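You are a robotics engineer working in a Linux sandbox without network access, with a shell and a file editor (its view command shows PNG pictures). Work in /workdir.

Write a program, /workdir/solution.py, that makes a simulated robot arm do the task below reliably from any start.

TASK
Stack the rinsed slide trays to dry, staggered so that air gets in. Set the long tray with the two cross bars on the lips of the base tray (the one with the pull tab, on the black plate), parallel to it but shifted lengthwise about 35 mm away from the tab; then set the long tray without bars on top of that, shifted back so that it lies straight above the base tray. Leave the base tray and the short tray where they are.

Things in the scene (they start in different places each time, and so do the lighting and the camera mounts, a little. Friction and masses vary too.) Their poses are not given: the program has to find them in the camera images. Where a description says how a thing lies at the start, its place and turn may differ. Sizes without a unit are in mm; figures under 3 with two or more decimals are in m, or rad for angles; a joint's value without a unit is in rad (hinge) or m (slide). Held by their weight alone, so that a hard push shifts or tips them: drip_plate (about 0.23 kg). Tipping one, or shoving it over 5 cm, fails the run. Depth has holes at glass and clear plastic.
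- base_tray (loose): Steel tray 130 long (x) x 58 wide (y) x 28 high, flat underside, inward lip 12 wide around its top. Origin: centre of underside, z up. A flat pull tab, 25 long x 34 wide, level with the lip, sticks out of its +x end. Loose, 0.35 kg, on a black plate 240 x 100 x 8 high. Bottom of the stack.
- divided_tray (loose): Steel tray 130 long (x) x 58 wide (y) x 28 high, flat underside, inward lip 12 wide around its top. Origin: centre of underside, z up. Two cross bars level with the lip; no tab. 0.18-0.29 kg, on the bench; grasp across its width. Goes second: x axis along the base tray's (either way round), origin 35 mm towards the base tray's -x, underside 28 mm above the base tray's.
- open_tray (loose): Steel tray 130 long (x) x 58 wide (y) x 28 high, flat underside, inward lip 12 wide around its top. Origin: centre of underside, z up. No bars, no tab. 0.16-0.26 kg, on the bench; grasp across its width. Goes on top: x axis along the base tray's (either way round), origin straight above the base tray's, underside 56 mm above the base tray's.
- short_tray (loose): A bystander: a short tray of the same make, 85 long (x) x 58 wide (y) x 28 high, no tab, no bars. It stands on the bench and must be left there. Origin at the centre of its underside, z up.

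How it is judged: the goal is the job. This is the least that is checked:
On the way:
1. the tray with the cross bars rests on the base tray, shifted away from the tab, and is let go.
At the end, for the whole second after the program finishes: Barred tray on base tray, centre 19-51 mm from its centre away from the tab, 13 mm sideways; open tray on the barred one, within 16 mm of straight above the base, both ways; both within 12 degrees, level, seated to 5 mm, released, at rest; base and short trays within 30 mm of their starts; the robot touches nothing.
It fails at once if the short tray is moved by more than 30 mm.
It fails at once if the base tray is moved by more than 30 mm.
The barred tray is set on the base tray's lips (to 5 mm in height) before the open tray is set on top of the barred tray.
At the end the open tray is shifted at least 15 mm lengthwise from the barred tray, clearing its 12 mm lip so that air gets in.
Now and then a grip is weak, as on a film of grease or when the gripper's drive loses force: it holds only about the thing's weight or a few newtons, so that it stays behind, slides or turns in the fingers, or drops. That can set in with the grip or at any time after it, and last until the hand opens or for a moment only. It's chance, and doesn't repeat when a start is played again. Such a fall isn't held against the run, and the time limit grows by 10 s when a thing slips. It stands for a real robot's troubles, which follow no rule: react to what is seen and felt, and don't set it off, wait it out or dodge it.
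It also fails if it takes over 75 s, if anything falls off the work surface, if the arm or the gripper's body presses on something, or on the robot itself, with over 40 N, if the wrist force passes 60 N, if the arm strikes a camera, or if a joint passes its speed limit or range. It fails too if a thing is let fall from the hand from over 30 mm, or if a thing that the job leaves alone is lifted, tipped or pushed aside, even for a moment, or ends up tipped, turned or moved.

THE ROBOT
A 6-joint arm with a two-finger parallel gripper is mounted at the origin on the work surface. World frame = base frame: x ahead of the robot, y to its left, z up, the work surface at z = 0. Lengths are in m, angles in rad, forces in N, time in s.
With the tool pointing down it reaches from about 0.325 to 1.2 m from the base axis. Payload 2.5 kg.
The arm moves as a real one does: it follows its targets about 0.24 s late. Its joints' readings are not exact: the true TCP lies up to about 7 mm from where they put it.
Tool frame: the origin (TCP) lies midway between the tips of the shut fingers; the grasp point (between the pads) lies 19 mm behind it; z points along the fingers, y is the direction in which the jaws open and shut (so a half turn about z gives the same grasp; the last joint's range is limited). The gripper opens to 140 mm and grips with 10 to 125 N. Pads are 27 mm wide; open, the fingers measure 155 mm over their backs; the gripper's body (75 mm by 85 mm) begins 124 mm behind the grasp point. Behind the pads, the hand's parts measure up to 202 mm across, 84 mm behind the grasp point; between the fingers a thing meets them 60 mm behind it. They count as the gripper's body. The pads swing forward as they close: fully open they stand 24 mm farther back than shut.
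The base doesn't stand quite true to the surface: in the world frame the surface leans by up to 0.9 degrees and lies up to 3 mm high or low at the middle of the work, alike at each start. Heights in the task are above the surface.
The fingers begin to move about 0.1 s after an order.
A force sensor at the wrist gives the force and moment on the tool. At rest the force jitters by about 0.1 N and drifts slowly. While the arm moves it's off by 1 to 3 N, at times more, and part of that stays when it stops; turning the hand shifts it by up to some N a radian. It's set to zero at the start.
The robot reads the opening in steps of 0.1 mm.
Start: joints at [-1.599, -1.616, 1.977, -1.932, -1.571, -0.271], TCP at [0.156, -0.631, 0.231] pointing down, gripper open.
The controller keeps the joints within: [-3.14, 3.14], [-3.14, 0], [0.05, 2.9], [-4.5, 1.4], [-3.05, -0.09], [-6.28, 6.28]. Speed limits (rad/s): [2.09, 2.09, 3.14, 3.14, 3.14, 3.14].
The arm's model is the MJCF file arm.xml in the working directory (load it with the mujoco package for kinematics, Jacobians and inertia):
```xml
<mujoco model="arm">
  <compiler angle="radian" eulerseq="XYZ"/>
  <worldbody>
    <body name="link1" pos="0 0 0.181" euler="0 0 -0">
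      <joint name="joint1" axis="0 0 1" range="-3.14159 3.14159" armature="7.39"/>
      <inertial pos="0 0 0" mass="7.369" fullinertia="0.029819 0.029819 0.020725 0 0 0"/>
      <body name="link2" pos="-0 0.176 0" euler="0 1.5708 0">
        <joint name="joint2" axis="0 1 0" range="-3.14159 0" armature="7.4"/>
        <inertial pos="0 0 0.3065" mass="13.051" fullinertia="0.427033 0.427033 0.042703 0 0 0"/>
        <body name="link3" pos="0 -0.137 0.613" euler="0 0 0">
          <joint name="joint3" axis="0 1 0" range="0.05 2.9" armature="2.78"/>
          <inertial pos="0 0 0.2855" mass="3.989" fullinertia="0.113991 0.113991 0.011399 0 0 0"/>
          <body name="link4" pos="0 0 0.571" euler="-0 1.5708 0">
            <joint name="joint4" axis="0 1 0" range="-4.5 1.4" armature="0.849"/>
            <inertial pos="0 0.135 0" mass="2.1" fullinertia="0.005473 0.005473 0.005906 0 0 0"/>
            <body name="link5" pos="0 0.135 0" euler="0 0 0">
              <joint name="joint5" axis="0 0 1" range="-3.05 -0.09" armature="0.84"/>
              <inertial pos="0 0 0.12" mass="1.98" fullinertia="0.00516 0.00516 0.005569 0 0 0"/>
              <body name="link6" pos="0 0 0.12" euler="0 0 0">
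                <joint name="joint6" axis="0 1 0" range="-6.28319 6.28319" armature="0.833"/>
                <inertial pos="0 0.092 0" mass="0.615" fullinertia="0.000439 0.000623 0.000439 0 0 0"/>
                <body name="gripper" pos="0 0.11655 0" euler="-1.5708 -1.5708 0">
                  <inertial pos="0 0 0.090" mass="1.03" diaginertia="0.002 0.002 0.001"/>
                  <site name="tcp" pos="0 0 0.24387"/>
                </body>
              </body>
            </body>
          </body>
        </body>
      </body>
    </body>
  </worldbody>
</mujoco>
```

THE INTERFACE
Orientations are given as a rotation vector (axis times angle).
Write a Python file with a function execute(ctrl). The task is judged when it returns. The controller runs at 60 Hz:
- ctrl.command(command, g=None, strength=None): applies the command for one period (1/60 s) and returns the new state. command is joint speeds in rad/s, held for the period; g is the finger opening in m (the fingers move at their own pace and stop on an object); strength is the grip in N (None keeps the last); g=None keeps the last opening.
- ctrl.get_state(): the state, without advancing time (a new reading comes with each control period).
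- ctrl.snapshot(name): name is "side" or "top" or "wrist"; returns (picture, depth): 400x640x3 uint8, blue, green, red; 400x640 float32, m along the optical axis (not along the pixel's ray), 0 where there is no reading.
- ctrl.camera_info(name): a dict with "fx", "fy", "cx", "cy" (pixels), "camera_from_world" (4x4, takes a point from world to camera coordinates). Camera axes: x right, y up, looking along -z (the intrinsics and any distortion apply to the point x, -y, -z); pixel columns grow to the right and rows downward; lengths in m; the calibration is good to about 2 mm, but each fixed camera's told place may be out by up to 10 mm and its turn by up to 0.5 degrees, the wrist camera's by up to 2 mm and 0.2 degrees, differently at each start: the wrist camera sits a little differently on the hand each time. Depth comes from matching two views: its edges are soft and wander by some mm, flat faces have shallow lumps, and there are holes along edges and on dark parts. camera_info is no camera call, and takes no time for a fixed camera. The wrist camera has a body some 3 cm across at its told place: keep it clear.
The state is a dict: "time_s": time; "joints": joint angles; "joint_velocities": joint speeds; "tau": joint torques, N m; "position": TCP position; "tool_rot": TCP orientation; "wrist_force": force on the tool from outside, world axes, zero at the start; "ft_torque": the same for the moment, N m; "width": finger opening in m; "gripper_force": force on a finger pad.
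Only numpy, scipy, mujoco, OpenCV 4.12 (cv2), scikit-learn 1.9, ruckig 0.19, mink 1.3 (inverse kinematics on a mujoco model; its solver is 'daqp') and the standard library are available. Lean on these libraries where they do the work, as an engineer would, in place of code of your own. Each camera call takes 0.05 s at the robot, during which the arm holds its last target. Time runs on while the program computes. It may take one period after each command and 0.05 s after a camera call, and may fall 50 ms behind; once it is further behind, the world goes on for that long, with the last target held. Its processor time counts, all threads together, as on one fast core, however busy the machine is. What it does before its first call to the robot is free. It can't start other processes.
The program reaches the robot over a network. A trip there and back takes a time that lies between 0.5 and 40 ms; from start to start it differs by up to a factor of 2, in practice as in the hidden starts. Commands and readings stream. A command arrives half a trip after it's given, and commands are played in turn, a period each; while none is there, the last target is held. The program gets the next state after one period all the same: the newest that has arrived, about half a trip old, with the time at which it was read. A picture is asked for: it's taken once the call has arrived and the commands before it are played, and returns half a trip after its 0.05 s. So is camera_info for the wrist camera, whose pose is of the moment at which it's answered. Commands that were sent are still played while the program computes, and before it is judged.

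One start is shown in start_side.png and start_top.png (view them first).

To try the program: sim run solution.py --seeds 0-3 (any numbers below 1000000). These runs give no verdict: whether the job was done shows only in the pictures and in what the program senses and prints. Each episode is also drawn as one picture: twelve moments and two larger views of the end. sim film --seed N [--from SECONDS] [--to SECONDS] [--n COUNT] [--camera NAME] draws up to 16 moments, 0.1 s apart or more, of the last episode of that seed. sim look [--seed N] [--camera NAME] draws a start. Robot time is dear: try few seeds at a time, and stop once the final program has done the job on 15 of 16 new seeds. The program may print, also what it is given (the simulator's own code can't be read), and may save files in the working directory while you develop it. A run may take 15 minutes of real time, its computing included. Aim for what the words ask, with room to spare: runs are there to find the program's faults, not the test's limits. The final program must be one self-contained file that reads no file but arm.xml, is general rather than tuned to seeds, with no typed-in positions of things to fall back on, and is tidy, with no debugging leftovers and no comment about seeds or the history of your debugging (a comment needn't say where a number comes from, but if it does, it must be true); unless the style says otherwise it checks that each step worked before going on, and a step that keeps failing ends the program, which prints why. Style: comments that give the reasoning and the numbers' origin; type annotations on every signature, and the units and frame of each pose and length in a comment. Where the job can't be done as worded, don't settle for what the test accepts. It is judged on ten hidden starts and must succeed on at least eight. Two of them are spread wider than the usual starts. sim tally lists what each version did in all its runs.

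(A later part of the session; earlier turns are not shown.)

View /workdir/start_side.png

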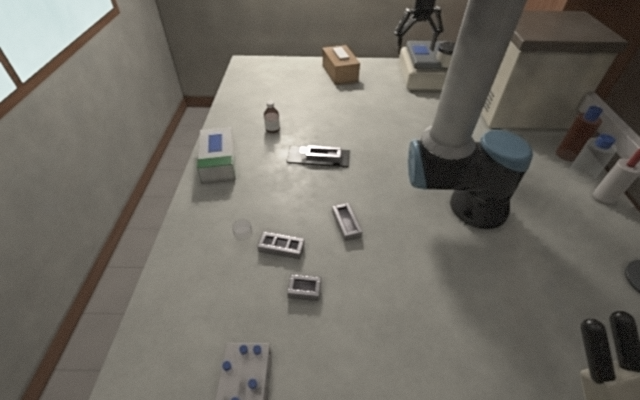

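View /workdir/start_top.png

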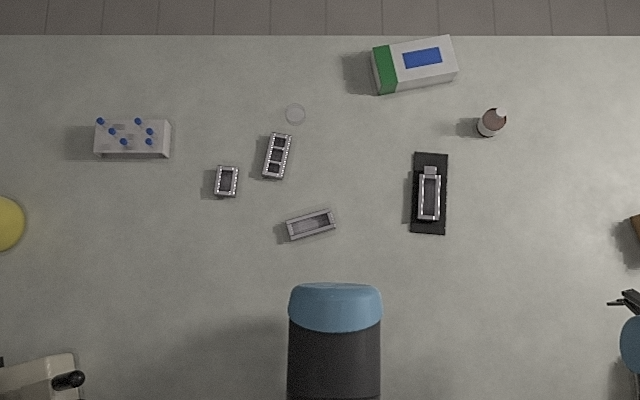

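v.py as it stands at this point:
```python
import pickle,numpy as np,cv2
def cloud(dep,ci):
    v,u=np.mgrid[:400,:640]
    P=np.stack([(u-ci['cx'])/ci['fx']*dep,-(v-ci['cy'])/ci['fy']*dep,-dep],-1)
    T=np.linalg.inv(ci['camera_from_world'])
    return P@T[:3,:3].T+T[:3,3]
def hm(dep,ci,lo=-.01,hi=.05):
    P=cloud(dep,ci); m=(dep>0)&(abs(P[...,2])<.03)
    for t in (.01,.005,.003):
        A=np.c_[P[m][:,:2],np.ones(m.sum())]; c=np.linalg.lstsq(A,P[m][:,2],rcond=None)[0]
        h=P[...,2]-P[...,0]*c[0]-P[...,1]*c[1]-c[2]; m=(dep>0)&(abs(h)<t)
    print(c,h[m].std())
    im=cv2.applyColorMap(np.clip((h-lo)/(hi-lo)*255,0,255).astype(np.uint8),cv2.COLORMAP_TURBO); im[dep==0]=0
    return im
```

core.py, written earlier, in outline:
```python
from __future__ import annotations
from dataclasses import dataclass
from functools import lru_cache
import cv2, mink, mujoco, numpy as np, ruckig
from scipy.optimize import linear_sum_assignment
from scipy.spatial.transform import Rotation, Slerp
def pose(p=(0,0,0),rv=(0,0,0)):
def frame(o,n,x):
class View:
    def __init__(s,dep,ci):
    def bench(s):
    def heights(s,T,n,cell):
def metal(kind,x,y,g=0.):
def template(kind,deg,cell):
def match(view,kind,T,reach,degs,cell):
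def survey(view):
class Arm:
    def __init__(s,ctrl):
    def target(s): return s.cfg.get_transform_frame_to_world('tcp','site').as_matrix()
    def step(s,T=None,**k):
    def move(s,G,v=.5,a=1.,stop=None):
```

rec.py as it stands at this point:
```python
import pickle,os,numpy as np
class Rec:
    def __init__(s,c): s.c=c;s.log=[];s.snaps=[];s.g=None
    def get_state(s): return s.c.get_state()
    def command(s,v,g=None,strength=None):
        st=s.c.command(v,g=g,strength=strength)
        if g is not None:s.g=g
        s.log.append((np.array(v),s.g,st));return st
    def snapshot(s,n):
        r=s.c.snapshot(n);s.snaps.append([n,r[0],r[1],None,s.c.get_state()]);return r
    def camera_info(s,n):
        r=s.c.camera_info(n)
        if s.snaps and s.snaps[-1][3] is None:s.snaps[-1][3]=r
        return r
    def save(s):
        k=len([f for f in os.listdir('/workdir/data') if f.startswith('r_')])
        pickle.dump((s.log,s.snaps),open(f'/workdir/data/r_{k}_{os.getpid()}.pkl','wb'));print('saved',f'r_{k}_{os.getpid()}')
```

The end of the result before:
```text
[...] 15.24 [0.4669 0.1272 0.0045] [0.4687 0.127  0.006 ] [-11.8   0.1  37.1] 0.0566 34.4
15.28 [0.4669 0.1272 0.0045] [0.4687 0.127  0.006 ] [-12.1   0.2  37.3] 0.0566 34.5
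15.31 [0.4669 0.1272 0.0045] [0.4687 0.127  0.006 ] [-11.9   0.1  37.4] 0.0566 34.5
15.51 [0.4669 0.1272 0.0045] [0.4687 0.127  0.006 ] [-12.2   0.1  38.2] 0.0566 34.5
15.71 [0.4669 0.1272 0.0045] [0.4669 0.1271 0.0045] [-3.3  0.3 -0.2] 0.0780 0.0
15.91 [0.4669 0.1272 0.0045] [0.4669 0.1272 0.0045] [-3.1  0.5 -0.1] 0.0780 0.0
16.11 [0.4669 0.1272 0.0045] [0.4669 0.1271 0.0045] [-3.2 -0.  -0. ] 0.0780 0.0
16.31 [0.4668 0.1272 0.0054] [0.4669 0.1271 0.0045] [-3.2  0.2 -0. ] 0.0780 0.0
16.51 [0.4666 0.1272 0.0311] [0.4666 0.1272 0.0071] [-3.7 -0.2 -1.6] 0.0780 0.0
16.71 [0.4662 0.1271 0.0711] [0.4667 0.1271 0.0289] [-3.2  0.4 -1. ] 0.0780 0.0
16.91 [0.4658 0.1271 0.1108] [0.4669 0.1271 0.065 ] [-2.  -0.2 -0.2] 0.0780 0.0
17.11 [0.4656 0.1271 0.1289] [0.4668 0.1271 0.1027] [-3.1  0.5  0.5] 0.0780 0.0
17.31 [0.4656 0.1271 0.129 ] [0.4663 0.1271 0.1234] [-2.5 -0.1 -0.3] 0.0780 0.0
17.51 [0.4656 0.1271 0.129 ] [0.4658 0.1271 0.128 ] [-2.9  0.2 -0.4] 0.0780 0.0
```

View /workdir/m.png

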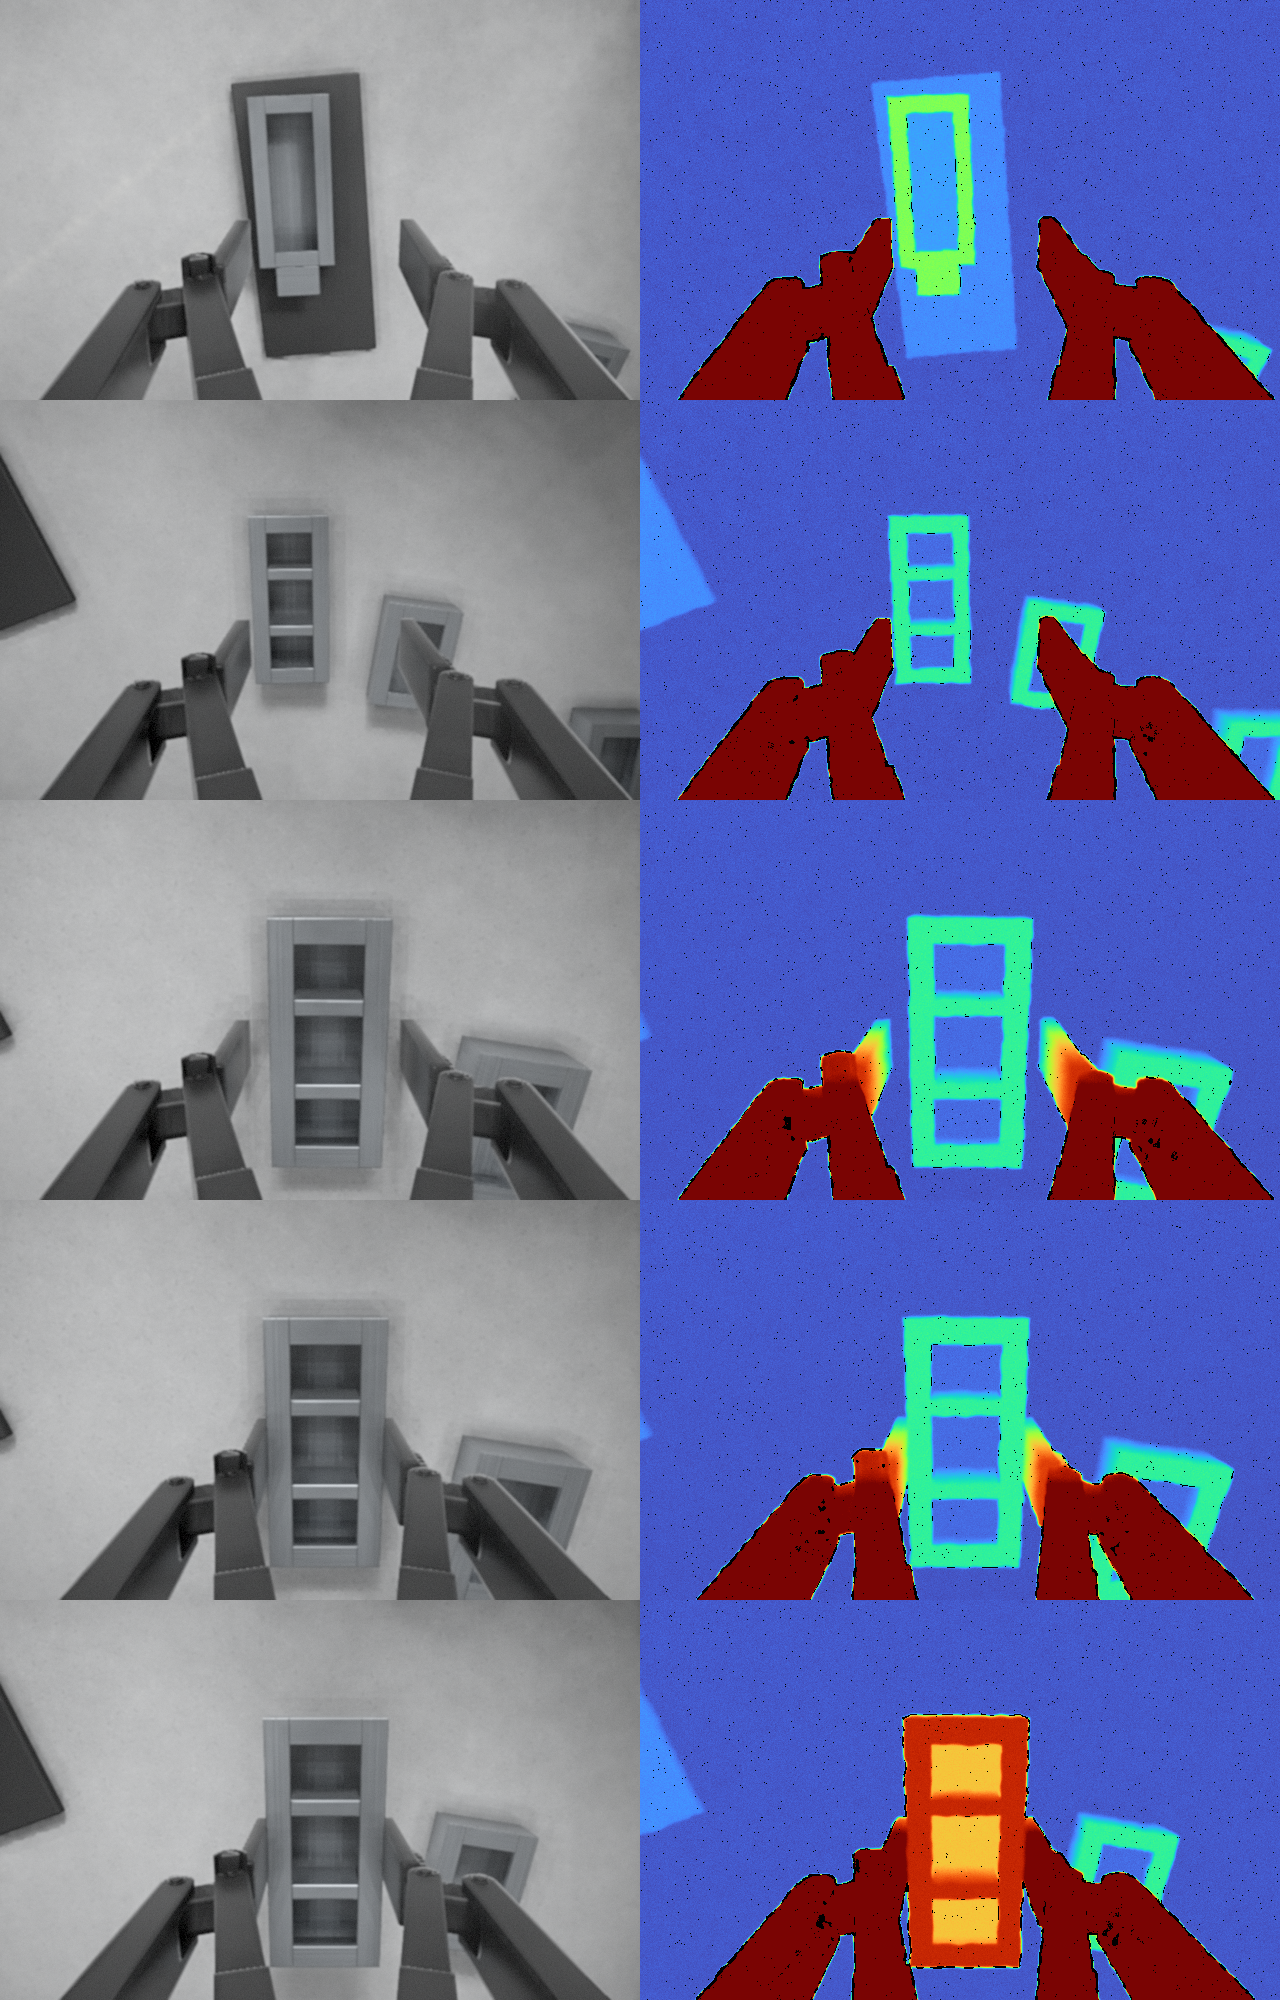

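```bash
cd /workdir; cat > a2.py <<'E'
from v import *
from core import *
np.set_printoptions(precision=4,suppress=True,linewidth=150)
log,sn=pickle.load(open('data/r_0_1482.pkl','rb'))
def tool(i):
    n,im,dep,ci,s=sn[i];T=pose(s['position'],s['tool_rot']);P=(View(dep,ci).points.reshape(-1,3)-T[:3,3])@T[:3,:3];return P[np.isfinite(P[:,0])]
P=tool(1)
for z in np.arange(0.005,-.14,-.005):
    q=P[(P[:,2]<z)&(P[:,2]>z-.005)]
    if len(q)>20 and (q[:,1]>0).any() and (q[:,1]<0).any():print('%.3f'%z,len(q),np.percentile(q[q[:,1]>0,1],[2,99]),np.percentile(q[q[:,1]<0,1],[1,98]),np.percentile(q[:,0],[1,99]))
P=tool(6);q=P[(abs(P[:,1])<.012)&(P[:,2]<-.020)]
print(np.median(q[:,2]),np.histogram(q[:,0]*1000,np.arange(-70,71,2))[0])
v=View(*sn[0][2:4]);B=v.bench();h=(v.points-B[:3,3])@B[:3,2]
for n,(a,b,c,d) in dict(rack=(120,170,80,160),box=(35,90,360,440),bottle=(90,125,465,495),dish=(100,135,268,300)).items():print(n,np.nanmax(h[a:b,c:d]),np.nanmean(v.points[a:b,c:d],(0,1)))
E
python a2.py
```

```text
0.005 31 [0.0404 0.1414] [-0.0757 -0.0411] [-0.1027  0.0093]
0.000 49 [0.0397 0.1355] [-0.0788 -0.0407] [-0.0915  0.0109]
-0.005 82 [0.0384 0.0974] [-0.1283 -0.0402] [-0.0935  0.0124]
-0.010 158 [0.038 0.106] [-0.1088 -0.0397] [-0.0744  0.0133]
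-0.015 241 [0.0377 0.0583] [-0.065  -0.0393] [-0.0623  0.0133]
-0.020 293 [0.0375 0.0963] [-0.0516 -0.0392] [-0.0636  0.0134]
-0.025 306 [0.0377 0.0781] [-0.1093 -0.0392] [-0.061   0.0135]
-0.030 304 [0.0377 0.0903] [-0.0933 -0.0392] [-0.0273  0.0136]
-0.035 355 [0.0375 0.0872] [-0.0662 -0.0392] [-0.0472  0.0137]
-0.040 396 [0.0374 0.0823] [-0.0783 -0.0393] [-0.0367  0.0137]
-0.045 420 [0.0376 0.086 ] [-0.0763 -0.0392] [-0.044   0.0136]
-0.050 441 [0.0376 0.0708] [-0.0743 -0.0391] [-0.0371  0.0135]
-0.055 495 [0.0377 0.0767] [-0.071  -0.0391] [-0.0327  0.0134]
-0.060 532 [0.0378 0.0767] [-0.0837 -0.0391] [-0.028   0.0139]
-0.065 542 [0.0378 0.085 ] [-0.0832 -0.0393] [-0.021   0.0161]
-0.070 778 [0.0378 0.0755] [-0.0842 -0.039 ] [-0.0273  0.018 ]
-0.075 955 [0.0371 0.0722] [-0.0745 -0.0394] [-0.0209  0.0191]
-0.080 1071 [0.037 0.071] [-0.0741 -0.0389] [-0.0192  0.0179]
-0.085 3246 [0.0369 0.0673] [-0.0691 -0.0391] [-0.0123  0.0129]
-0.090 2142 [0.0345 0.0711] [-0.0722 -0.0363] [-0.0144  0.0122]
-0.095 1600 [0.0332 0.0765] [-0.0704 -0.0345] [-0.0153  0.0123]
-0.100 1739 [0.0311 0.0752] [-0.0715 -0.0327] [-0.0149  0.0124]
-0.105 2249 [0.0298 0.0723] [-0.0707 -0.0312] [-0.0122  0.0123]
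-0.110 2480 [0.0278 0.0673] [-0.0694 -0.0296] [-0.0109  0.0124]
-0.115 2658 [0.0261 0.0691] [-0.0675 -0.0279] [-0.0088  0.0125]
-0.120 2914 [0.0243 0.0669] [-0.0689 -0.0257] [-0.0048  0.0126]
-0.125 3039 [0.0224 0.0654] [-0.0672 -0.0242] [-0.001   0.0125]
-0.130 2886 [0.0217 0.0656] [-0.067  -0.0232] [0.0028 0.0126]
-0.135 2094 [0.0189 0.0641] [-0.0658 -0.0209] [0.0063 0.0156]
-0.140 2431 [0.0169 0.0629] [-0.0643 -0.0182] [0.01   0.0173]
-0.02176996620778831 [  0   0  22 105 164 150 164 154 142   0   0   0   0   0   0   0   0   0   0   0   0   0  78 169 174 199  47   0   0   0   0   0   0   0   0   0   0
   0   0   0   0   0   2  10 115 189 203 209  16   0   0   0   0   0   0   0   0   0   0   0   0  73 221 243 209 221 243  70   0   0]
rack 0.10537433236941027 [0.6971 0.6184 0.0417]
box 0.08683752135115616 [ 0.9166 -0.1982  0.0443]
bottle 0.13597867252252738 [ 0.7806 -0.4277  0.014 ]
dish 0.009840255248724863 [ 0.7799  0.151  -0.0063]
```

```bash
cd /workdir; cat > solution.py <<'E'
"""Stack the barred tray and the open tray, staggered, on the base tray.

A fixed camera tells which tray is which and roughly where it stands. Every pose the
arm acts on is then measured with the wrist camera, which shares the hand's joint
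errors, so that they cancel. Only depth is used: the trays' looks change with the light,
the pattern of their lips does not. Each tray is measured on the bench, after lift-off,
above the stack and after release; a slip or a bad seat leads to a new grasp.

Units are m, rad, N and s unless a name says degrees. A Pose is a 4x4 matrix, in the
world (robot base) frame unless said otherwise. A tray's pose is that of its *lip frame*:
origin in the middle of its top face, x along its length (towards the tab), z up.
"""

import itertools
from functools import lru_cache
from typing import Any, Callable, Iterable, Optional

import cv2
import mink
import mujoco
import numpy as np
import ruckig
from numpy.typing import ArrayLike
from scipy.optimize import linear_sum_assignment
from scipy.spatial import KDTree
from scipy.spatial.transform import Rotation
from sklearn.linear_model import RANSACRegressor

Pose = np.ndarray
Guard = Callable[[], bool]

# Trays (m, lip frame), from the task sheet; the bars were measured with the wrist camera.
LENGTH = {"base": 0.130, "barred": 0.130, "open": 0.130, "short": 0.085}
WIDTH, HEIGHT, LIP = 0.058, 0.028, 0.012
TAB_LENGTH, TAB_WIDTH = 0.025, 0.034
BAR_X, BAR_WIDTH = 0.022, 0.008
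PLATE_HEIGHT = 0.008
# Where each tray's lip frame belongs (m, in the base tray's lip frame), in stacking order.
STACK = {"barred": (-0.035, 0.0, HEIGHT), "open": (0.0, 0.0, 2 * HEIGHT)}

# Vision.
TEMPLATE_RADIUS = 0.104  # m; holds the base tray's tab and a rim of air at any turn
ROUGH_SCORE = 0.45  # in the fixed cameras trays score above 0.6, clutter below 0.3
FINE_SCORE = 0.65  # in the wrist camera a tray in full view scores about 0.9
LEVEL = np.radians(2.0)  # depth lumps of 1 mm across a tray can feign about half of this
LOOK_HEIGHT = 0.10  # m, TCP above the lip; the slanted camera then aims at the tray
SEARCH_HEIGHT = 0.25  # m, the same when searching; the view then spans about +-0.2 m

# Hand (m, tool frame).
OPENINGS = (0.078, 0.072, 0.066)  # 10, 7 or 4 mm of play on each side of a tray
GRASP_DEPTH = 0.023  # TCP below the lip: most of the wall, yet 5 mm above the underside
PAD_WIDTH, PAD_THICKNESS = 0.027, 0.0075  # from the task sheet: (155 - 140) / 2 thick
FINGER_LENGTH, KNUCKLE = 0.065, 0.037  # measured: slim this far back, then this thick
GRIP = 35.0  # N; over ten times the heaviest tray's weight

# Motion.
PERIOD = 1 / 60
JOINT_SPEEDS = 0.8 * np.array([2.09, 2.09, 3.14, 3.14, 3.14, 3.14])  # 80 % of the limits
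FREE_SPEED, CARRY_SPEED, NEAR_SPEED = 0.45, 0.30, 0.04  # m/s
TOUCH_SPEED = 0.004  # m/s; with 0.24 s of lag and a measured 23 N/mm: 22 N at the most
TOUCH_FORCE = 6.0  # N; above a tray's weight (3 N) plus the sensor's error in motion
TURN_RADIUS = 0.25  # m of path that a radian of turn counts for; gives up to 1.8 rad/s
MIN_REACH = 0.35  # m from the base axis; the arm's limit is 0.325
CLEARANCE = 0.012  # m of air under a carried tray: low, so that a dropped one lands flat
ATTEMPTS = 4  # grasps per tray; more would not fit into the time limit


class Failure(Exception):
    """The job cannot go on."""


class Setback(Exception):
    """A step went wrong in a way that a new look and a new grasp can mend."""


# ---------------------------------------------------------------------------- geometry


def pose(position: ArrayLike = (0, 0, 0), rotvec: ArrayLike = (0, 0, 0)) -> Pose:
    """A pose from a position (m) and a rotation vector (rad) in the parent frame."""
    result = np.eye(4)
    result[:3, :3] = Rotation.from_rotvec(rotvec).as_matrix()
    result[:3, 3] = position
    return result


def frame(origin: ArrayLike, z_axis: ArrayLike, x_hint: ArrayLike = (1, 0, 0)) -> Pose:
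    """The pose at `origin` (m, world) with this z axis, and x nearest to `x_hint`."""
    z = np.asarray(z_axis) / np.linalg.norm(z_axis)
    y = np.cross(z, x_hint)
    y /= np.linalg.norm(y)
    return np.vstack([np.column_stack([np.cross(y, z), y, z, origin]), [0, 0, 0, 1]])


def raised(where: Pose, height: float) -> Pose:
    """`where`, moved by `height` (m) along world z."""
    return pose((0, 0, height)) @ where


def local(where: Pose, points: np.ndarray) -> np.ndarray:
    """World points (m) in the frame `where`."""
    return (points - where[:3, 3]) @ where[:3, :3]


def tilt(a: Pose, b: Pose) -> float:
    """The angle (rad) between two poses' z axes."""
    return float(np.arccos(np.clip(a[:3, 2] @ b[:3, 2], -1, 1)))


def facing(where: Pose, reference: Pose) -> Pose:
    """`where` or its half turn about z, whichever has x nearer to the reference's."""
    return where if where[:3, 0] @ reference[:3, 0] >= 0 else where @ pose(rotvec=(0, 0, np.pi))


def outline(kind: str, x: np.ndarray, y: np.ndarray, grow: float = 0.0) -> np.ndarray:
    """Which points (m, lip frame) lie within the tray's outline, widened by `grow` (m)."""
    end = LENGTH[kind] / 2
    inside = (abs(x) < end + grow) & (abs(y) < WIDTH / 2 + grow)
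    if kind == "base":
        inside |= (x > 0) & (x < end + TAB_LENGTH + grow) & (abs(y) < TAB_WIDTH / 2 + grow)
    return inside


def top_face(kind: str, tray: Pose) -> np.ndarray:
    """Points (m, world), 5 mm apart, that cover a tray's top."""
    x, y = np.mgrid[-0.1:0.1:0.005, -0.03:0.031:0.005].reshape(2, -1)
    points = np.column_stack([x, y, np.zeros_like(x)])[outline(kind, x, y, 0.002)]
    return points @ tray[:3, :3].T + tray[:3, 3]


# ------------------------------------------------------------------------------ vision


def fit_plane(points: np.ndarray, tolerance: float) -> Pose:
    """A frame (z up) in the plane that most points (m, world) meet to `tolerance` (m)."""
    points = points[:: max(1, len(points) // 3000)]
    ransac = RANSACRegressor(residual_threshold=tolerance, max_trials=80, random_state=0)
    inliers = ransac.fit(points[:, :2], points[:, 2]).inlier_mask_
    for _ in range(4):  # a plane through three noisy points leans; let it settle
        normal = np.linalg.eigh(np.cov(points[inliers].T))[1][:, 0]
        plane = frame(points[inliers].mean(axis=0), normal * np.copysign(1, normal[2]))
        inliers = abs(local(plane, points)[:, 2]) < tolerance
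    return plane


@lru_cache(maxsize=None)
def template(kind: str, degrees: float, cell: float) -> np.ndarray:
    """A tray's top turned by `degrees`, `cell` m a pixel: + on metal, - on air around it.

    Each sign sums to a half, so a perfect match scores 1 and any even area scores 0.
    """
    n = round(TEMPLATE_RADIUS / cell)
    v, u = np.mgrid[-n : n + 1, -n : n + 1] * cell
    cos, sin = np.cos(np.radians(degrees)), np.sin(np.radians(degrees))
    x, y = cos * u + sin * v, cos * v - sin * u
    opening = (abs(x) < LENGTH[kind] / 2 - LIP) & (abs(y) < WIDTH / 2 - LIP)
    if kind == "barred":
        opening &= abs(abs(x) - BAR_X) > BAR_WIDTH / 2
    metal = outline(kind, x, y) & ~opening
    air = outline(kind, x, y, 0.008) & ~metal
    return (0.5 * metal / metal.sum() - 0.5 * air / air.sum()).astype(np.float32)


class View:
    """One depth picture as points (m, world; NaN where unknown), and the bench in it."""

    def __init__(self, depth: np.ndarray, info: dict[str, Any]) -> None:
        # The signs turn the camera's axes (y up, looking along -z) into pixel axes.
        lens = np.array([[info["fx"], 0, -info["cx"]], [0, -info["fy"], -info["cy"]], [0, 0, -1]])
        camera = np.linalg.inv(info["camera_from_world"])
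        self.projection = lens @ np.asarray(info["camera_from_world"])[:3]
        # A soft edge leaves points in mid-air; drop those at steps higher than a tray.
        patch = np.ones((3, 3), np.uint8)
        step = cv2.dilate(depth, patch) - cv2.erode(np.where(depth > 0, depth, np.inf), patch)
        depth = np.where((depth > 0) & (step < 0.04), depth, np.nan)
        v, u = np.indices(depth.shape)
        unproject = camera[:3, :3] @ np.linalg.inv(lens)
        self.image = np.dstack([u * depth, v * depth, depth]) @ unproject.T + camera[:3, 3]
        self.points = self.image[::2, ::2][np.isfinite(depth[::2, ::2])]
        # Lean and calibration together keep the bench within 40 mm of z = 0.
        self.bench = fit_plane(self.points[abs(self.points[:, 2]) < 0.04], 0.003)

    def heights(self, plane: Pose, radius: int, cell: float) -> np.ndarray:
        """Height (m) above `plane` of what is seen in line with each cell of a grid on it.

        The grid has `radius` cells of `cell` m on each side of the plane's origin.
        """
        grid = np.array([[cell, 0, -radius * cell], [0, cell, -radius * cell], [0, 0, 0], [0, 0, 1]])
        seen = cv2.warpPerspective(
            self.image,
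            self.projection @ plane @ grid,
            (2 * radius + 1,) * 2,
            flags=cv2.INTER_NEAREST | cv2.WARP_INVERSE_MAP,
            borderValue=(np.nan,) * 3,
        )
        return (seen - plane[:3, 3]) @ plane[:3, 2]

    def match(
        self, kind: str, guess: Pose, reach: float, turns: Iterable[float], cell: float = 0.002
    ) -> tuple[float, Pose]:
        """Best score and pose in the plane of `guess`, within `reach` (m) and `turns` (degrees)."""
        shift = round(reach / cell)
        height = self.heights(guess, shift + round(TEMPLATE_RADIUS / cell), cell)
        # +1 at the plane; -1 well below it, changing sign near half a tray's depth, where
        # a soft edge truly lies; 0 where the plane is hidden or there is no reading.
        evidence = np.where(height < 0.012, np.clip((height + 0.011) / 0.005, -1, 1), 0)
        evidence = evidence.astype(np.float32)
        peaks = []
        for degrees in turns:
            scores = cv2.matchTemplate(evidence, template(kind, degrees, cell), cv2.TM_CCORR)
            _, score, _, pixel = cv2.minMaxLoc(scores)
            peaks.append((score, pixel, degrees))
        score, pixel, degrees = max(peaks)
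        x, y = (np.array(pixel) - shift) * cell
        return score, guess @ pose((x, y, 0), (0, 0, np.radians(degrees)))


def all_turns(kind: str) -> range:
    """The turns (degrees) to try when none is known; only the tab breaks the symmetry."""
    return range(0, 360 if kind == "base" else 180, 5)


def survey(view: View) -> Optional[dict[str, Pose]]:
    """Rough poses of the four trays in a fixed camera's view; None if one is missing."""
    radius, cell = 400, 0.003  # +-1.2 m of bench, about one camera pixel a cell
    height = view.heights(raised(view.bench, HEIGHT), radius, cell) + HEIGHT
    _, labels, stats, centres = cv2.connectedComponentsWithStats(np.uint8(height > HEIGHT / 2))
    areas = stats[:, cv2.CC_STAT_AREA] * cell**2
    fits = []
    for label in np.flatnonzero((areas > 0.001) & (areas < 0.03)):  # lips cover 0.003-0.005 m^2
        if np.percentile(height[labels == label], 75) > 2 * HEIGHT:
            continue
        x, y = (centres[label] - radius) * cell
        fits.append([])
        for kind in LENGTH:
            guess = view.bench @ pose((x, y, HEIGHT + PLATE_HEIGHT * (kind == "base")))
            fits[-1].append(view.match(kind, guess, 0.03, all_turns(kind)))
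    if len(fits) < len(LENGTH):
        return None
    # There is one tray of each kind, so choose them together, not each by its best score.
    scores = np.array([[score for score, _ in row] for row in fits])
    kinds, blobs = linear_sum_assignment(scores.T, maximize=True)
    if scores[blobs, kinds].min() < ROUGH_SCORE:
        return None
    return {kind: fits[blob][k][1] for kind, k, blob in zip(LENGTH, kinds, blobs)}


def identify(view: View, tray: Pose) -> str:
    """The kind of tray that best explains what is seen at `tray`."""
    reach = (LENGTH["open"] - LENGTH["short"]) / 2 + 0.004  # m; lets either end line up
    return max(LENGTH, key=lambda kind: view.match(kind, tray, reach, (0, 180))[0])


def locate(view: View, kind: str, near: Pose, reach: float) -> Optional[Pose]:
    """A tray's pose, level or tilted, within `reach` (m, in plan) of `near`; None if unseen.

    Planes are peeled off the points, the largest first, until one shows the tray's lips.
    """
    points = view.points[local(view.bench, view.points)[:, 2] > HEIGHT / 2]
    points = points[np.linalg.norm(points[:, :2] - near[:2, 3], axis=1) < reach + LENGTH[kind] / 2]
    for _ in range(6):  # a full stack shows about this many
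        if len(points) < 200:  # a quarter of the lips as seen from the search height
            break
        plane = fit_plane(points, 0.002)
        points = points[abs(local(plane, points)[:, 2]) > 0.003]
        if tilt(plane, view.bench) > np.radians(55):  # a wall, or too steep to grasp
            continue
        rise = -local(plane, near[:3, 3])[2] / plane[2, 2]
        guess = frame(raised(near, rise)[:3, 3], plane[:3, 2], near[:3, 0])
        _, tray = view.match(kind, guess, reach, all_turns(kind))
        score, tray = view.match(kind, tray, 0.004, np.arange(-4, 4.1, 0.5), cell=0.001)
        if score < FINE_SCORE or identify(view, tray) != kind:
            continue
        # The plane may have taken in a neighbour: fit it again to this tray's lips alone.
        x, y, z = local(tray, view.points).T
        plane = fit_plane(view.points[outline(kind, x, y, -0.002) & (abs(z) < 0.005)], 0.002)
        centre = tray[:3, 3] - local(plane, tray[:3, 3])[2] * plane[:3, 2]
        up = view.bench if tilt(plane, view.bench) < LEVEL else plane
        return frame(centre, up[:3, 2], tray[:3, 0])
    return None


# ---------------------------------------------------------------------------- planning


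def tool_at(tray: Pose, height: float, shift: float = 0.0) -> Pose:
    """Tool pose with the jaws across a tray, the TCP at (shift, 0, height) m in its lip frame."""
    return tray @ pose((shift, 0, height), (np.pi, 0, 0))


def plan_grasp(points: np.ndarray, kind: str, tray: Pose) -> tuple[Pose, float]:
    """Tool pose and opening (m) that keep the hand off the surrounding points (m, world).

    The middle is tried first, since there the weight has no lever to turn the tray.
    """
    x, y, _ = local(tray, points).T
    points = points[outline(kind, x, y, 0.06) & ~outline(kind, x, y, 0.005)]
    margin = 0.003  # m; the wrist camera's place is good to 2 mm
    shifts = (0.0, 0.012, -0.012, 0.024, -0.024, 0.036, -0.036)
    for depth, shift, opening in itertools.product((GRASP_DEPTH, HEIGHT / 2), shifts, OPENINGS):
        tool = tool_at(tray, -depth, shift)
        x, y, z = local(tool, points).T
        outside = opening / 2 + np.where(z > -FINGER_LENGTH, PAD_THICKNESS, KNUCKLE)
        # Around a tray the fingertips stand at least 3 mm behind the TCP.
        hit = (abs(x) < PAD_WIDTH / 2 + margin) & (abs(y) < outside + margin) & (z < -0.002)
        if hit.sum() < 8:  # fewer are stray readings
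            return tool, opening
    raise Failure(f"no room for the fingers beside the {kind} tray")


def plan_carry(start: Pose, goal: Pose, stack: np.ndarray, others: np.ndarray) -> list[Pose]:
    """Poses that take a lifted tray to just above `goal`, past obstacle points (m, world).

    A grip may fail anywhere, so the route keeps low and, where it can, over bare bench.
    It meets the stack end-on: a tray dropped there would lean with its sides free for
    the fingers, where one dropped broadside would roll over.
    """
    stack_tree, others_tree = KDTree(stack[:, :2]), KDTree(others[:, :2])
    # The tray is covered by five discs along its axis, with 20 mm or more to spare.
    discs, disc_radius = np.linspace(-0.04, 0.04, 5), WIDTH / 2 + 0.028
    first, last = start[:2, 3], goal[:2, 3]
    heading = np.unwrap([np.arctan2(p[1, 0], p[0, 0]) for p in (start, goal)])

    def sweep(a: np.ndarray, b: np.ndarray) -> np.ndarray:
        """Disc centres (steps x discs x 2; m, world) between two (x, y, heading) corners."""
        x, y, angle = np.linspace(a, b, 16).T[:, :, None]
        return np.dstack([x + discs * np.cos(angle), y + discs * np.sin(angle)])

    def cost(a: np.ndarray, b: np.ndarray) -> float:
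        """A leg's length (m); above the stack it counts 6-fold, above a bystander 31-fold."""
        centres = sweep(a, b)
        reach = np.linalg.norm(centres.mean(axis=1), axis=1).min()
        if reach < min(MIN_REACH, np.linalg.norm(first), np.linalg.norm(last)) - 0.005:
            return np.inf
        weight = 1.0
        for tree, penalty in ((stack_tree, 5), (others_tree, 30)):
            distance = tree.query(centres, distance_upper_bound=disc_radius)[0]
            weight += penalty * np.isfinite(distance).any(axis=1).mean()
        return weight * float(np.linalg.norm(b[:2] - a[:2]))

    routes = []
    # 0.18 m from the stack's middle a tray is clear of both the tab and the overhang.
    middle = local(goal, stack.mean(axis=0))[0]
    for run_in in (0.0, middle - 0.18, middle + 0.18):
        entry = last + run_in * goal[:2, 0]
        for detour in itertools.product((0.0, -0.07, 0.07, -0.14, 0.14), repeat=2):
            via = (first + entry) / 2 + detour
            turned = np.linspace(*heading, 3)[[0, 1, 2, 2]]
            corners = np.column_stack([[first, via, entry, last], turned])
            routes.append(corners[[True, any(detour), run_in != 0, True]])
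    # Each corner is a stop, which takes as long as about 0.1 m of travel.
    route = min(routes, key=lambda r: sum(cost(a, b) + 0.1 for a, b in itertools.pairwise(r)))

    lip_z = np.full(len(route), start[2, 3])
    lip_z[-1] = goal[2, 3] + CLEARANCE
    for i, (a, b) in enumerate(itertools.pairwise(route)):
        obstacles = np.vstack([stack, others])
        under = KDTree(sweep(a, b).reshape(-1, 2)).query(obstacles[:, :2])[0] < disc_radius
        needed = obstacles[under, 2].max(initial=-np.inf) + CLEARANCE + HEIGHT
        lip_z[i : i + 2] = np.maximum(lip_z[i : i + 2], needed)
    return [
        frame((x, y, z), goal[:3, 2], (np.cos(angle), np.sin(angle), 0))
        for (x, y, angle), z in zip(route, lip_z)
    ]


# ------------------------------------------------------------------------------ motion


class Robot:
    """Straight tool moves, the gripper and the cameras, on top of the speed interface."""

    def __init__(self, ctrl: Any) -> None:
        model = mujoco.MjModel.from_xml_path("arm.xml")
        speeds = {model.joint(i).name: speed for i, speed in enumerate(JOINT_SPEEDS)}
        self.limits = [mink.ConfigurationLimit(model), mink.VelocityLimit(model, speeds)]
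        self.task = mink.FrameTask("tcp", "site", position_cost=1.0, orientation_cost=TURN_RADIUS)
        self.ctrl = ctrl
        self.state = ctrl.get_state()
        # The controller sums the speeds into joint targets; this mirrors that sum.
        self.joints = mink.Configuration(model, np.array(self.state["joints"]))
        self.target = self.joints.get_transform_frame_to_world("tcp", "site").as_matrix()

    @property
    def tool(self) -> Pose:
        """The tool's pose as last read."""
        return pose(self.state["position"], self.state["tool_rot"])

    def step(self, opening: Optional[float] = None) -> None:
        """Steer towards the target pose for one period; optionally order an opening (m)."""
        self.task.set_target(mink.SE3.from_matrix(self.target))
        speeds = mink.solve_ik(self.joints, [self.task], PERIOD, "daqp", 1e-8, limits=self.limits)
        self.joints.integrate_inplace(speeds, PERIOD)
        self.state = self.ctrl.command(speeds, g=opening, strength=GRIP)

    def move(self, goal: Pose, speed: float, guard: Optional[Guard] = None) -> bool:
        """Lead the target straight to `goal` at up to `speed` (m/s); True if `guard` fired."""
        start = self.target
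        travel = goal[:3, 3] - start[:3, 3]
        turn = Rotation.from_matrix(start[:3, :3].T @ goal[:3, :3]).as_rotvec()
        length = max(np.linalg.norm(travel), TURN_RADIUS * np.linalg.norm(turn), 1e-6)
        generator = ruckig.Ruckig(1, PERIOD)
        order, now = ruckig.InputParameter(1), ruckig.OutputParameter(1)
        order.current_position, order.target_position = [0.0], [length]
        # A tenth of gravity adds little to what the grip has to hold.
        order.max_velocity, order.max_acceleration, order.max_jerk = [speed], [1.0], [12.0]
        working, fired = True, False
        while working:
            working = generator.update(order, now) == ruckig.Result.Working
            now.pass_to_input(order)
            share = now.new_position[0] / length
            self.target = pose(share * travel) @ start @ pose(rotvec=share * turn)
            self.step()
            if not fired and guard and guard():
                fired = True
                order.control_interface = ruckig.ControlInterface.Velocity  # brake to rest
                working &= speed > NEAR_SPEED  # slow moves can stop dead
        return fired

    def settle(self, guard: Optional[Guard] = None) -> bool:
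        """Wait, up to 1 s, for the lagging arm to reach its target; True if `guard` fired."""
        for _ in range(round(1.0 / PERIOD)):
            self.step()
            if guard and guard():
                return True
            if abs(self.joints.q - self.state["joints"]).max() < 0.001:  # under 1 mm at the TCP
                break
        return False

    def feel(self, *legs: tuple[Pose, float]) -> bool:
        """From rest, follow (tool pose, speed) legs until touching something; True if so."""
        at_rest = self.state["wrist_force"][2]

        def touching() -> bool:
            return self.state["wrist_force"][2] - at_rest > TOUCH_FORCE

        for goal, speed in legs:
            if self.move(goal, speed, touching) or self.settle(touching):
                # The target has run ahead of the arm; take it back before the force builds.
                self.target = pose(self.state["position"] - self.target[:3, 3]) @ self.target
                self.wait(0.3)
                return True
        return False

    def wait(self, seconds: float, opening: Optional[float] = None) -> None:
        """Hold the target for a while; optionally order a finger opening (m)."""
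        for _ in range(round(seconds / PERIOD)):
            self.step(opening)

    def lost_grip(self) -> bool:
        """Whether the fingers are no longer a tray's width apart (pads give 1.5 mm)."""
        return abs(self.state["width"] - WIDTH) > 0.005

    def look(self, camera: str = "wrist") -> View:
        """A depth view, with the fingers taken out of its points. The arm must be at rest."""
        view = View(self.ctrl.snapshot(camera)[1], self.ctrl.camera_info(camera))
        x, y, z = local(self.tool, view.points).T
        gap = abs(y) - self.state["width"] / 2
        # The fingers' outline (m, tool frame), with a rim for their soft edges.
        fingers = (abs(x) < 0.035) & (gap > -0.002) & (gap < KNUCKLE + 0.02) & (z < 0.003)
        view.points = view.points[~fingers & (z > -FINGER_LENGTH)]
        return view


# ----------------------------------------------------------------------------- the job


class Stacker:
    """Keeps the latest pose of each tray, and moves trays until the stack is right."""

    def __init__(self, robot: Robot) -> None:
        self.robot = robot
        for camera in ("top", "side"):  # the arm may hide a tray from one of them
            view = robot.look(camera)
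            trays = survey(view)
            if trays:
                break
        else:
            raise Failure("the fixed cameras do not show all four trays")
        self.trays = trays
        # All else on the bench (m, world). Higher than 0.2 m or nearer than 0.25 m is the arm.
        height = local(view.bench, view.points)[:, 2]
        reach = np.linalg.norm(view.points[:, :2], axis=1)
        self.clutter = view.points[(height > 0.018) & (height < 0.2) & (reach > 0.25)]
        for kind, tray in trays.items():
            x, y, _ = local(tray, self.clutter).T
            self.clutter = self.clutter[~outline(kind, x, y, 0.012)]

    def goal(self, kind: str) -> Pose:
        """Where a tray belongs, from the latest pose of the base tray."""
        return self.trays["base"] @ pose(STACK[kind])

    def misfit(self, kind: str) -> tuple[np.ndarray, float]:
        """A tray's offset (m, in its goal's frame) and angle (rad) from its goal."""
        goal = self.goal(kind)
        error = np.linalg.inv(goal) @ facing(self.trays[kind], goal)
        return error[:3, 3], float(Rotation.from_matrix(error[:3, :3]).magnitude())

    def seated(self, kind: str) -> bool:
        """Whether a tray is in place: to half a lip's width, 3.5 mm in height, 4 degrees."""
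        offset, angle = self.misfit(kind)
        return bool(np.all(abs(offset) < (LIP / 2, LIP / 2, 0.0035)) and angle < np.radians(4))

    def look_from_above(self, where: Pose, height: float) -> View:
        """A wrist view from `height` (m) above `where`, with the jaws across it."""
        robot = self.robot
        upright = frame(where[:3, 3], (0, 0, 1), where[:3, 0])
        tool = tool_at(facing(upright, robot.target), height)
        robot.step(OPENINGS[0])
        robot.move(tool, FREE_SPEED)
        robot.settle()
        return robot.look()

    def inspect(self, kind: str) -> View:
        """Measure a tray from straight above, searching if it is not where it was last seen."""
        for _ in range(3):
            expected = self.trays[kind]
            view = self.look_from_above(expected, LOOK_HEIGHT)
            tray = locate(view, kind, expected, 0.05)  # the fixed cameras err by up to 30 mm
            # More than 25 mm off centre, a finger starts to hide one side.
            if tray is not None and np.linalg.norm((tray - expected)[:2, 3]) < 0.025:
                self.trays[kind] = tray
                return view
            if tray is None:
                tray = locate(self.look_from_above(expected, SEARCH_HEIGHT), kind, expected, 0.18)
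            if tray is not None:
                self.trays[kind] = tray
        raise Failure(f"the {kind} tray is not to be seen right way up")

    def in_hand(self, kind: str) -> Pose:
        """The held tray's pose in the tool frame (m), as the wrist camera sees it now."""
        robot = self.robot
        robot.settle()
        tray = locate(robot.look(), kind, robot.tool, 0.05)
        robot.step()  # a fresh reading of the fingers, after the time spent computing
        if tray is None or robot.lost_grip():
            raise Setback("it is no longer in the fingers")
        return np.linalg.inv(robot.tool) @ facing(tray, robot.tool)

    def pick(self, kind: str, view: View) -> Pose:
        """Grasp the tray just measured in `view`, lift it; returns its pose in the tool frame."""
        robot = self.robot
        tray = facing(self.trays[kind], robot.target)
        grasp, opening = plan_grasp(view.points, kind, tray)
        robot.step(opening)
        self.opening = opening
        robot.move(grasp @ pose((0, 0, -GRASP_DEPTH - 0.008)), CARRY_SPEED)
        robot.settle()
        if robot.feel((grasp, NEAR_SPEED)):
            raise Setback("a finger met something on the way down")
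        robot.wait(0.5, 0.0)  # 0.1 s of delay, then 20 mm at a measured 0.17 m/s
        if robot.lost_grip():
            raise Setback("the fingers did not close on its width")
        robot.move(raised(grasp, 1.5 * CLEARANCE), CARRY_SPEED)
        held = self.in_hand(kind)
        planned = np.linalg.inv(grasp) @ tray
        # Near and far views agree to about 1.5 mm; well beyond that, the tray has moved.
        if abs(held[2, 3] - planned[2, 3]) > 0.005 or tilt(held, planned) > 3 * LEVEL:
            robot.feel((grasp, 2 * TOUCH_SPEED))
            raise Setback("it slipped at lift-off")
        return held

    def carry(self, kind: str, held: Pose) -> None:
        """Bring the tray, at `held` in the tool frame, to just above its goal."""
        robot = self.robot
        start = robot.target @ held
        below = ["base"] + list(STACK)[: list(STACK).index(kind)]
        faces = {name: top_face(name, tray) for name, tray in self.trays.items() if name != kind}
        stack = np.vstack([faces.pop(name) for name in below])
        others = np.vstack([self.clutter, *faces.values()])
        for waypoint in plan_carry(start, facing(self.goal(kind), start), stack, others):
            if robot.move(waypoint @ np.linalg.inv(held), CARRY_SPEED, robot.lost_grip):
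                raise Setback("it dropped on the way")

    def set_down(self, kind: str) -> None:
        """Lower the tray onto the stack, allowing for however it now lies in the fingers."""
        robot = self.robot
        held = self.in_hand(kind)
        seat = facing(self.goal(kind), robot.tool) @ np.linalg.inv(held)
        robot.move(raised(seat, CLEARANCE), CARRY_SPEED)
        robot.settle()
        # The camera gives the height to about 1.5 mm; touch finds the rest.
        if not robot.feel((raised(seat, 0.003), NEAR_SPEED), (raised(seat, -0.005), TOUCH_SPEED)):
            raise Setback("no firm contact with the stack was felt")

    def let_go(self) -> None:
        """Open the fingers and draw them back along their length, clear of the tray."""
        robot = self.robot
        robot.settle()
        robot.wait(0.4, self.opening)
        robot.move(robot.target @ pose((0, 0, -HEIGHT - CLEARANCE)), CARRY_SPEED)

    def transfer(self, kind: str) -> None:
        """One try at putting a tray in place, ending with a look at where it really is."""
        view = self.inspect(kind)
        try:
            self.carry(kind, self.pick(kind, view))
            self.set_down(kind)
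        except Setback as setback:
            print(f"{self.robot.state['time_s']:.1f} s, {kind} tray: {setback}")
        self.trays[kind] = self.robot.tool @ np.linalg.inv(tool_at(np.eye(4), -GRASP_DEPTH))
        self.let_go()
        view = self.inspect(kind)
        if not self.seated(kind):  # a falling tray may have nudged those around it
            for other in [name for name in LENGTH if name != kind]:
                tray = locate(view, other, self.trays[other], 0.03)
                if tray is not None:
                    self.trays[other] = tray

    def run(self) -> None:
        """Measure the base tray, then seat the others in order."""
        rough = self.trays["base"]
        self.inspect("base")
        # The fixed camera's error is much the same all over: correct the rest by the base's.
        error = (self.trays["base"] - rough)[:3, 3]
        self.clutter += error
        for kind in LENGTH.keys() - {"base"}:
            self.trays[kind] = pose(error) @ self.trays[kind]

        tries = dict.fromkeys(STACK, 0)
        while kind := next((name for name in STACK if not self.seated(name)), None):
            if tries[kind] == ATTEMPTS:
                raise Failure(f"the {kind} tray is not in place after {ATTEMPTS} tries")
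            tries[kind] += 1
            self.transfer(kind)
        for kind in STACK:
            offset, angle = self.misfit(kind)
            print(
                f"{kind} tray seated at try {tries[kind]}: {np.round(1000 * offset, 1)} mm "
                f"(along, across, up) and {np.degrees(angle):.1f} degrees from its goal"
            )


def execute(ctrl: Any) -> None:
    """Do the job, or stop and print why it could not be done."""
    cv2.setNumThreads(1)  # all threads' time is charged, and the pictures are small
    try:
        Stacker(Robot(ctrl)).run()
    except Failure as failure:
        print(f"Stopped: {failure}")
E
cat > dbg.py <<'E'
import sys;sys.path.insert(0,'/workdir')
import numpy as np, solution as S
from rec import Rec
def execute(c):
    np.set_printoptions(precision=4,suppress=True,linewidth=150)
    c=Rec(c);t=lambda:'%.1f'%c.get_state()['time_s']
    def wrap(o,n,f):
        g=getattr(o,n)
        def h(*a,**k):
            t0=t();r=g(*a,**k);print(t0,t(),n,f(r,a));return r
        setattr(o,n,h)
    wrap(S.Stacker,'inspect',lambda r,a:(a[1],a[0].trays[a[1]][:3,3],a[0].trays[a[1]][:3,2]))
    wrap(S.Stacker,'in_hand',lambda r,a:(r[:3,3],r[:3,0],round(c.get_state()['gripper_force'],1)))
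    wrap(S,'plan_grasp',lambda r,a:(S.local(a[2],r[0][:3,3]),r[1]))
    wrap(S,'plan_carry',lambda r,a:[w[:3,3].round(3).tolist() for w in r])
    wrap(S.Robot,'feel',lambda r,a:(r,round(a[0].target[2,3]-a[-1][0][2,3],4)))
    try:S.execute(c)
    finally:c.save()
E
cat > t1.py <<'E'
from solution import *
import pickle,time
cv2.setNumThreads(1)
np.set_printoptions(precision=4,suppress=True,linewidth=150)
log,sn=pickle.load(open('data/r_0_1482.pkl','rb'))
class C:
    i=0
    def get_state(s):return sn[s.i][4]
    def snapshot(s,n):return sn[s.i][1:3]
    def camera_info(s,n):return sn[s.i][3]
    def command(s,*a,**k):return sn[s.i][4]
c=C();r=Robot(c);t=time.process_time();st=Stacker(r);print(time.process_time()-t,len(st.clutter),{k:v[:3,3] for k,v in st.trays.items()})
for i,k in [(1,'base'),(2,'barred'),(2,'open'),(2,'short'),(3,'barred'),(4,'barred'),(5,'barred'),(6,'barred'),(7,'barred')]:
    c.i=i;r.state=c.get_state();t=time.process_time();v=r.look();t1=time.process_time();T=locate(v,k,st.trays[k if k!='open' else 'barred'],.05)
    print(i,k,'%.2f %.2f'%(t1-t,time.process_time()-t1),None if T is None else (T[:3,3],T[:3,0],v.match(k,T,0,[0],.001)[0]))
    if i in(2,7) and k=='barred':print(plan_grasp(v.points,k,T)[1])
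for k,bel in(('barred',['base']),('open',['base'])):
  t=time.process_time();s=raised(st.trays[k],.018)
  W=plan_carry(s,facing(st.goal(k),s),top_face('base',st.trays['base']),np.vstack([st.clutter,top_face('short',st.trays['short'])]));print(time.process_time()-t,[w[:3,3] for w in W])
n=[0]
def g():n[0]+=1;return n[0]>30
a=r.target;t=time.process_time();print(r.move(raised(a,.3),.3,g),r.target[2,3]-a[2,3],time.process_time()-t);print(r.move(r.target,.3))
E
python t1.py
```

```text
1.0829518999999999 2055 {'base': array([ 0.4366, -0.1613,  0.0248]), 'barred': array([0.4549, 0.1488, 0.0215]), 'open': array([0.5194, 0.463 , 0.0264]), 'short': array([0.4653, 0.2583, 0.0232])}
1 base 0.02 0.13 (array([ 0.4416, -0.1859,  0.0342]), array([0.7827, 0.6224, 0.0027]), 0.9225897789001465)
2 barred 0.02 0.09 (array([0.4669, 0.1276, 0.0288]), array([0.9336, 0.3583, 0.0098]), 0.8799126148223877)
0.078
2 open 0.02 0.25 None
2 short 0.02 0.17 None
3 barred 0.02 0.08 (array([0.4659, 0.1273, 0.0282]), array([0.9367, 0.3501, 0.0092]), 0.909770667552948)
4 barred 0.02 0.08 (array([0.4659, 0.1273, 0.0281]), array([0.9366, 0.3501, 0.01  ]), 0.9033714532852173)
5 barred 0.01 0.08 (array([0.4663, 0.1263, 0.0281]), array([0.9336, 0.3583, 0.0096]), 0.8218112587928772)
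6 barred 0.02 0.10 (array([0.4653, 0.126 , 0.0806]), array([0.9336, 0.3583, 0.0089]), 0.8158649802207947)
7 barred 0.01 0.08 (array([0.4688, 0.1251, 0.0287]), array([0.9336, 0.3583, 0.0091]), 0.9241665601730347)
0.078
0.020274410000000298 [array([0.4549, 0.1488, 0.066 ]), array([ 0.4098, -0.1843,  0.066 ])]
0.021374200000000343 [array([0.5194, 0.463 , 0.0444]), array([0.6179, 0.2904, 0.066 ]), array([ 0.4365, -0.1622,  0.0928])]
True 0.15499999999999997 0.006528790000000395
False
```

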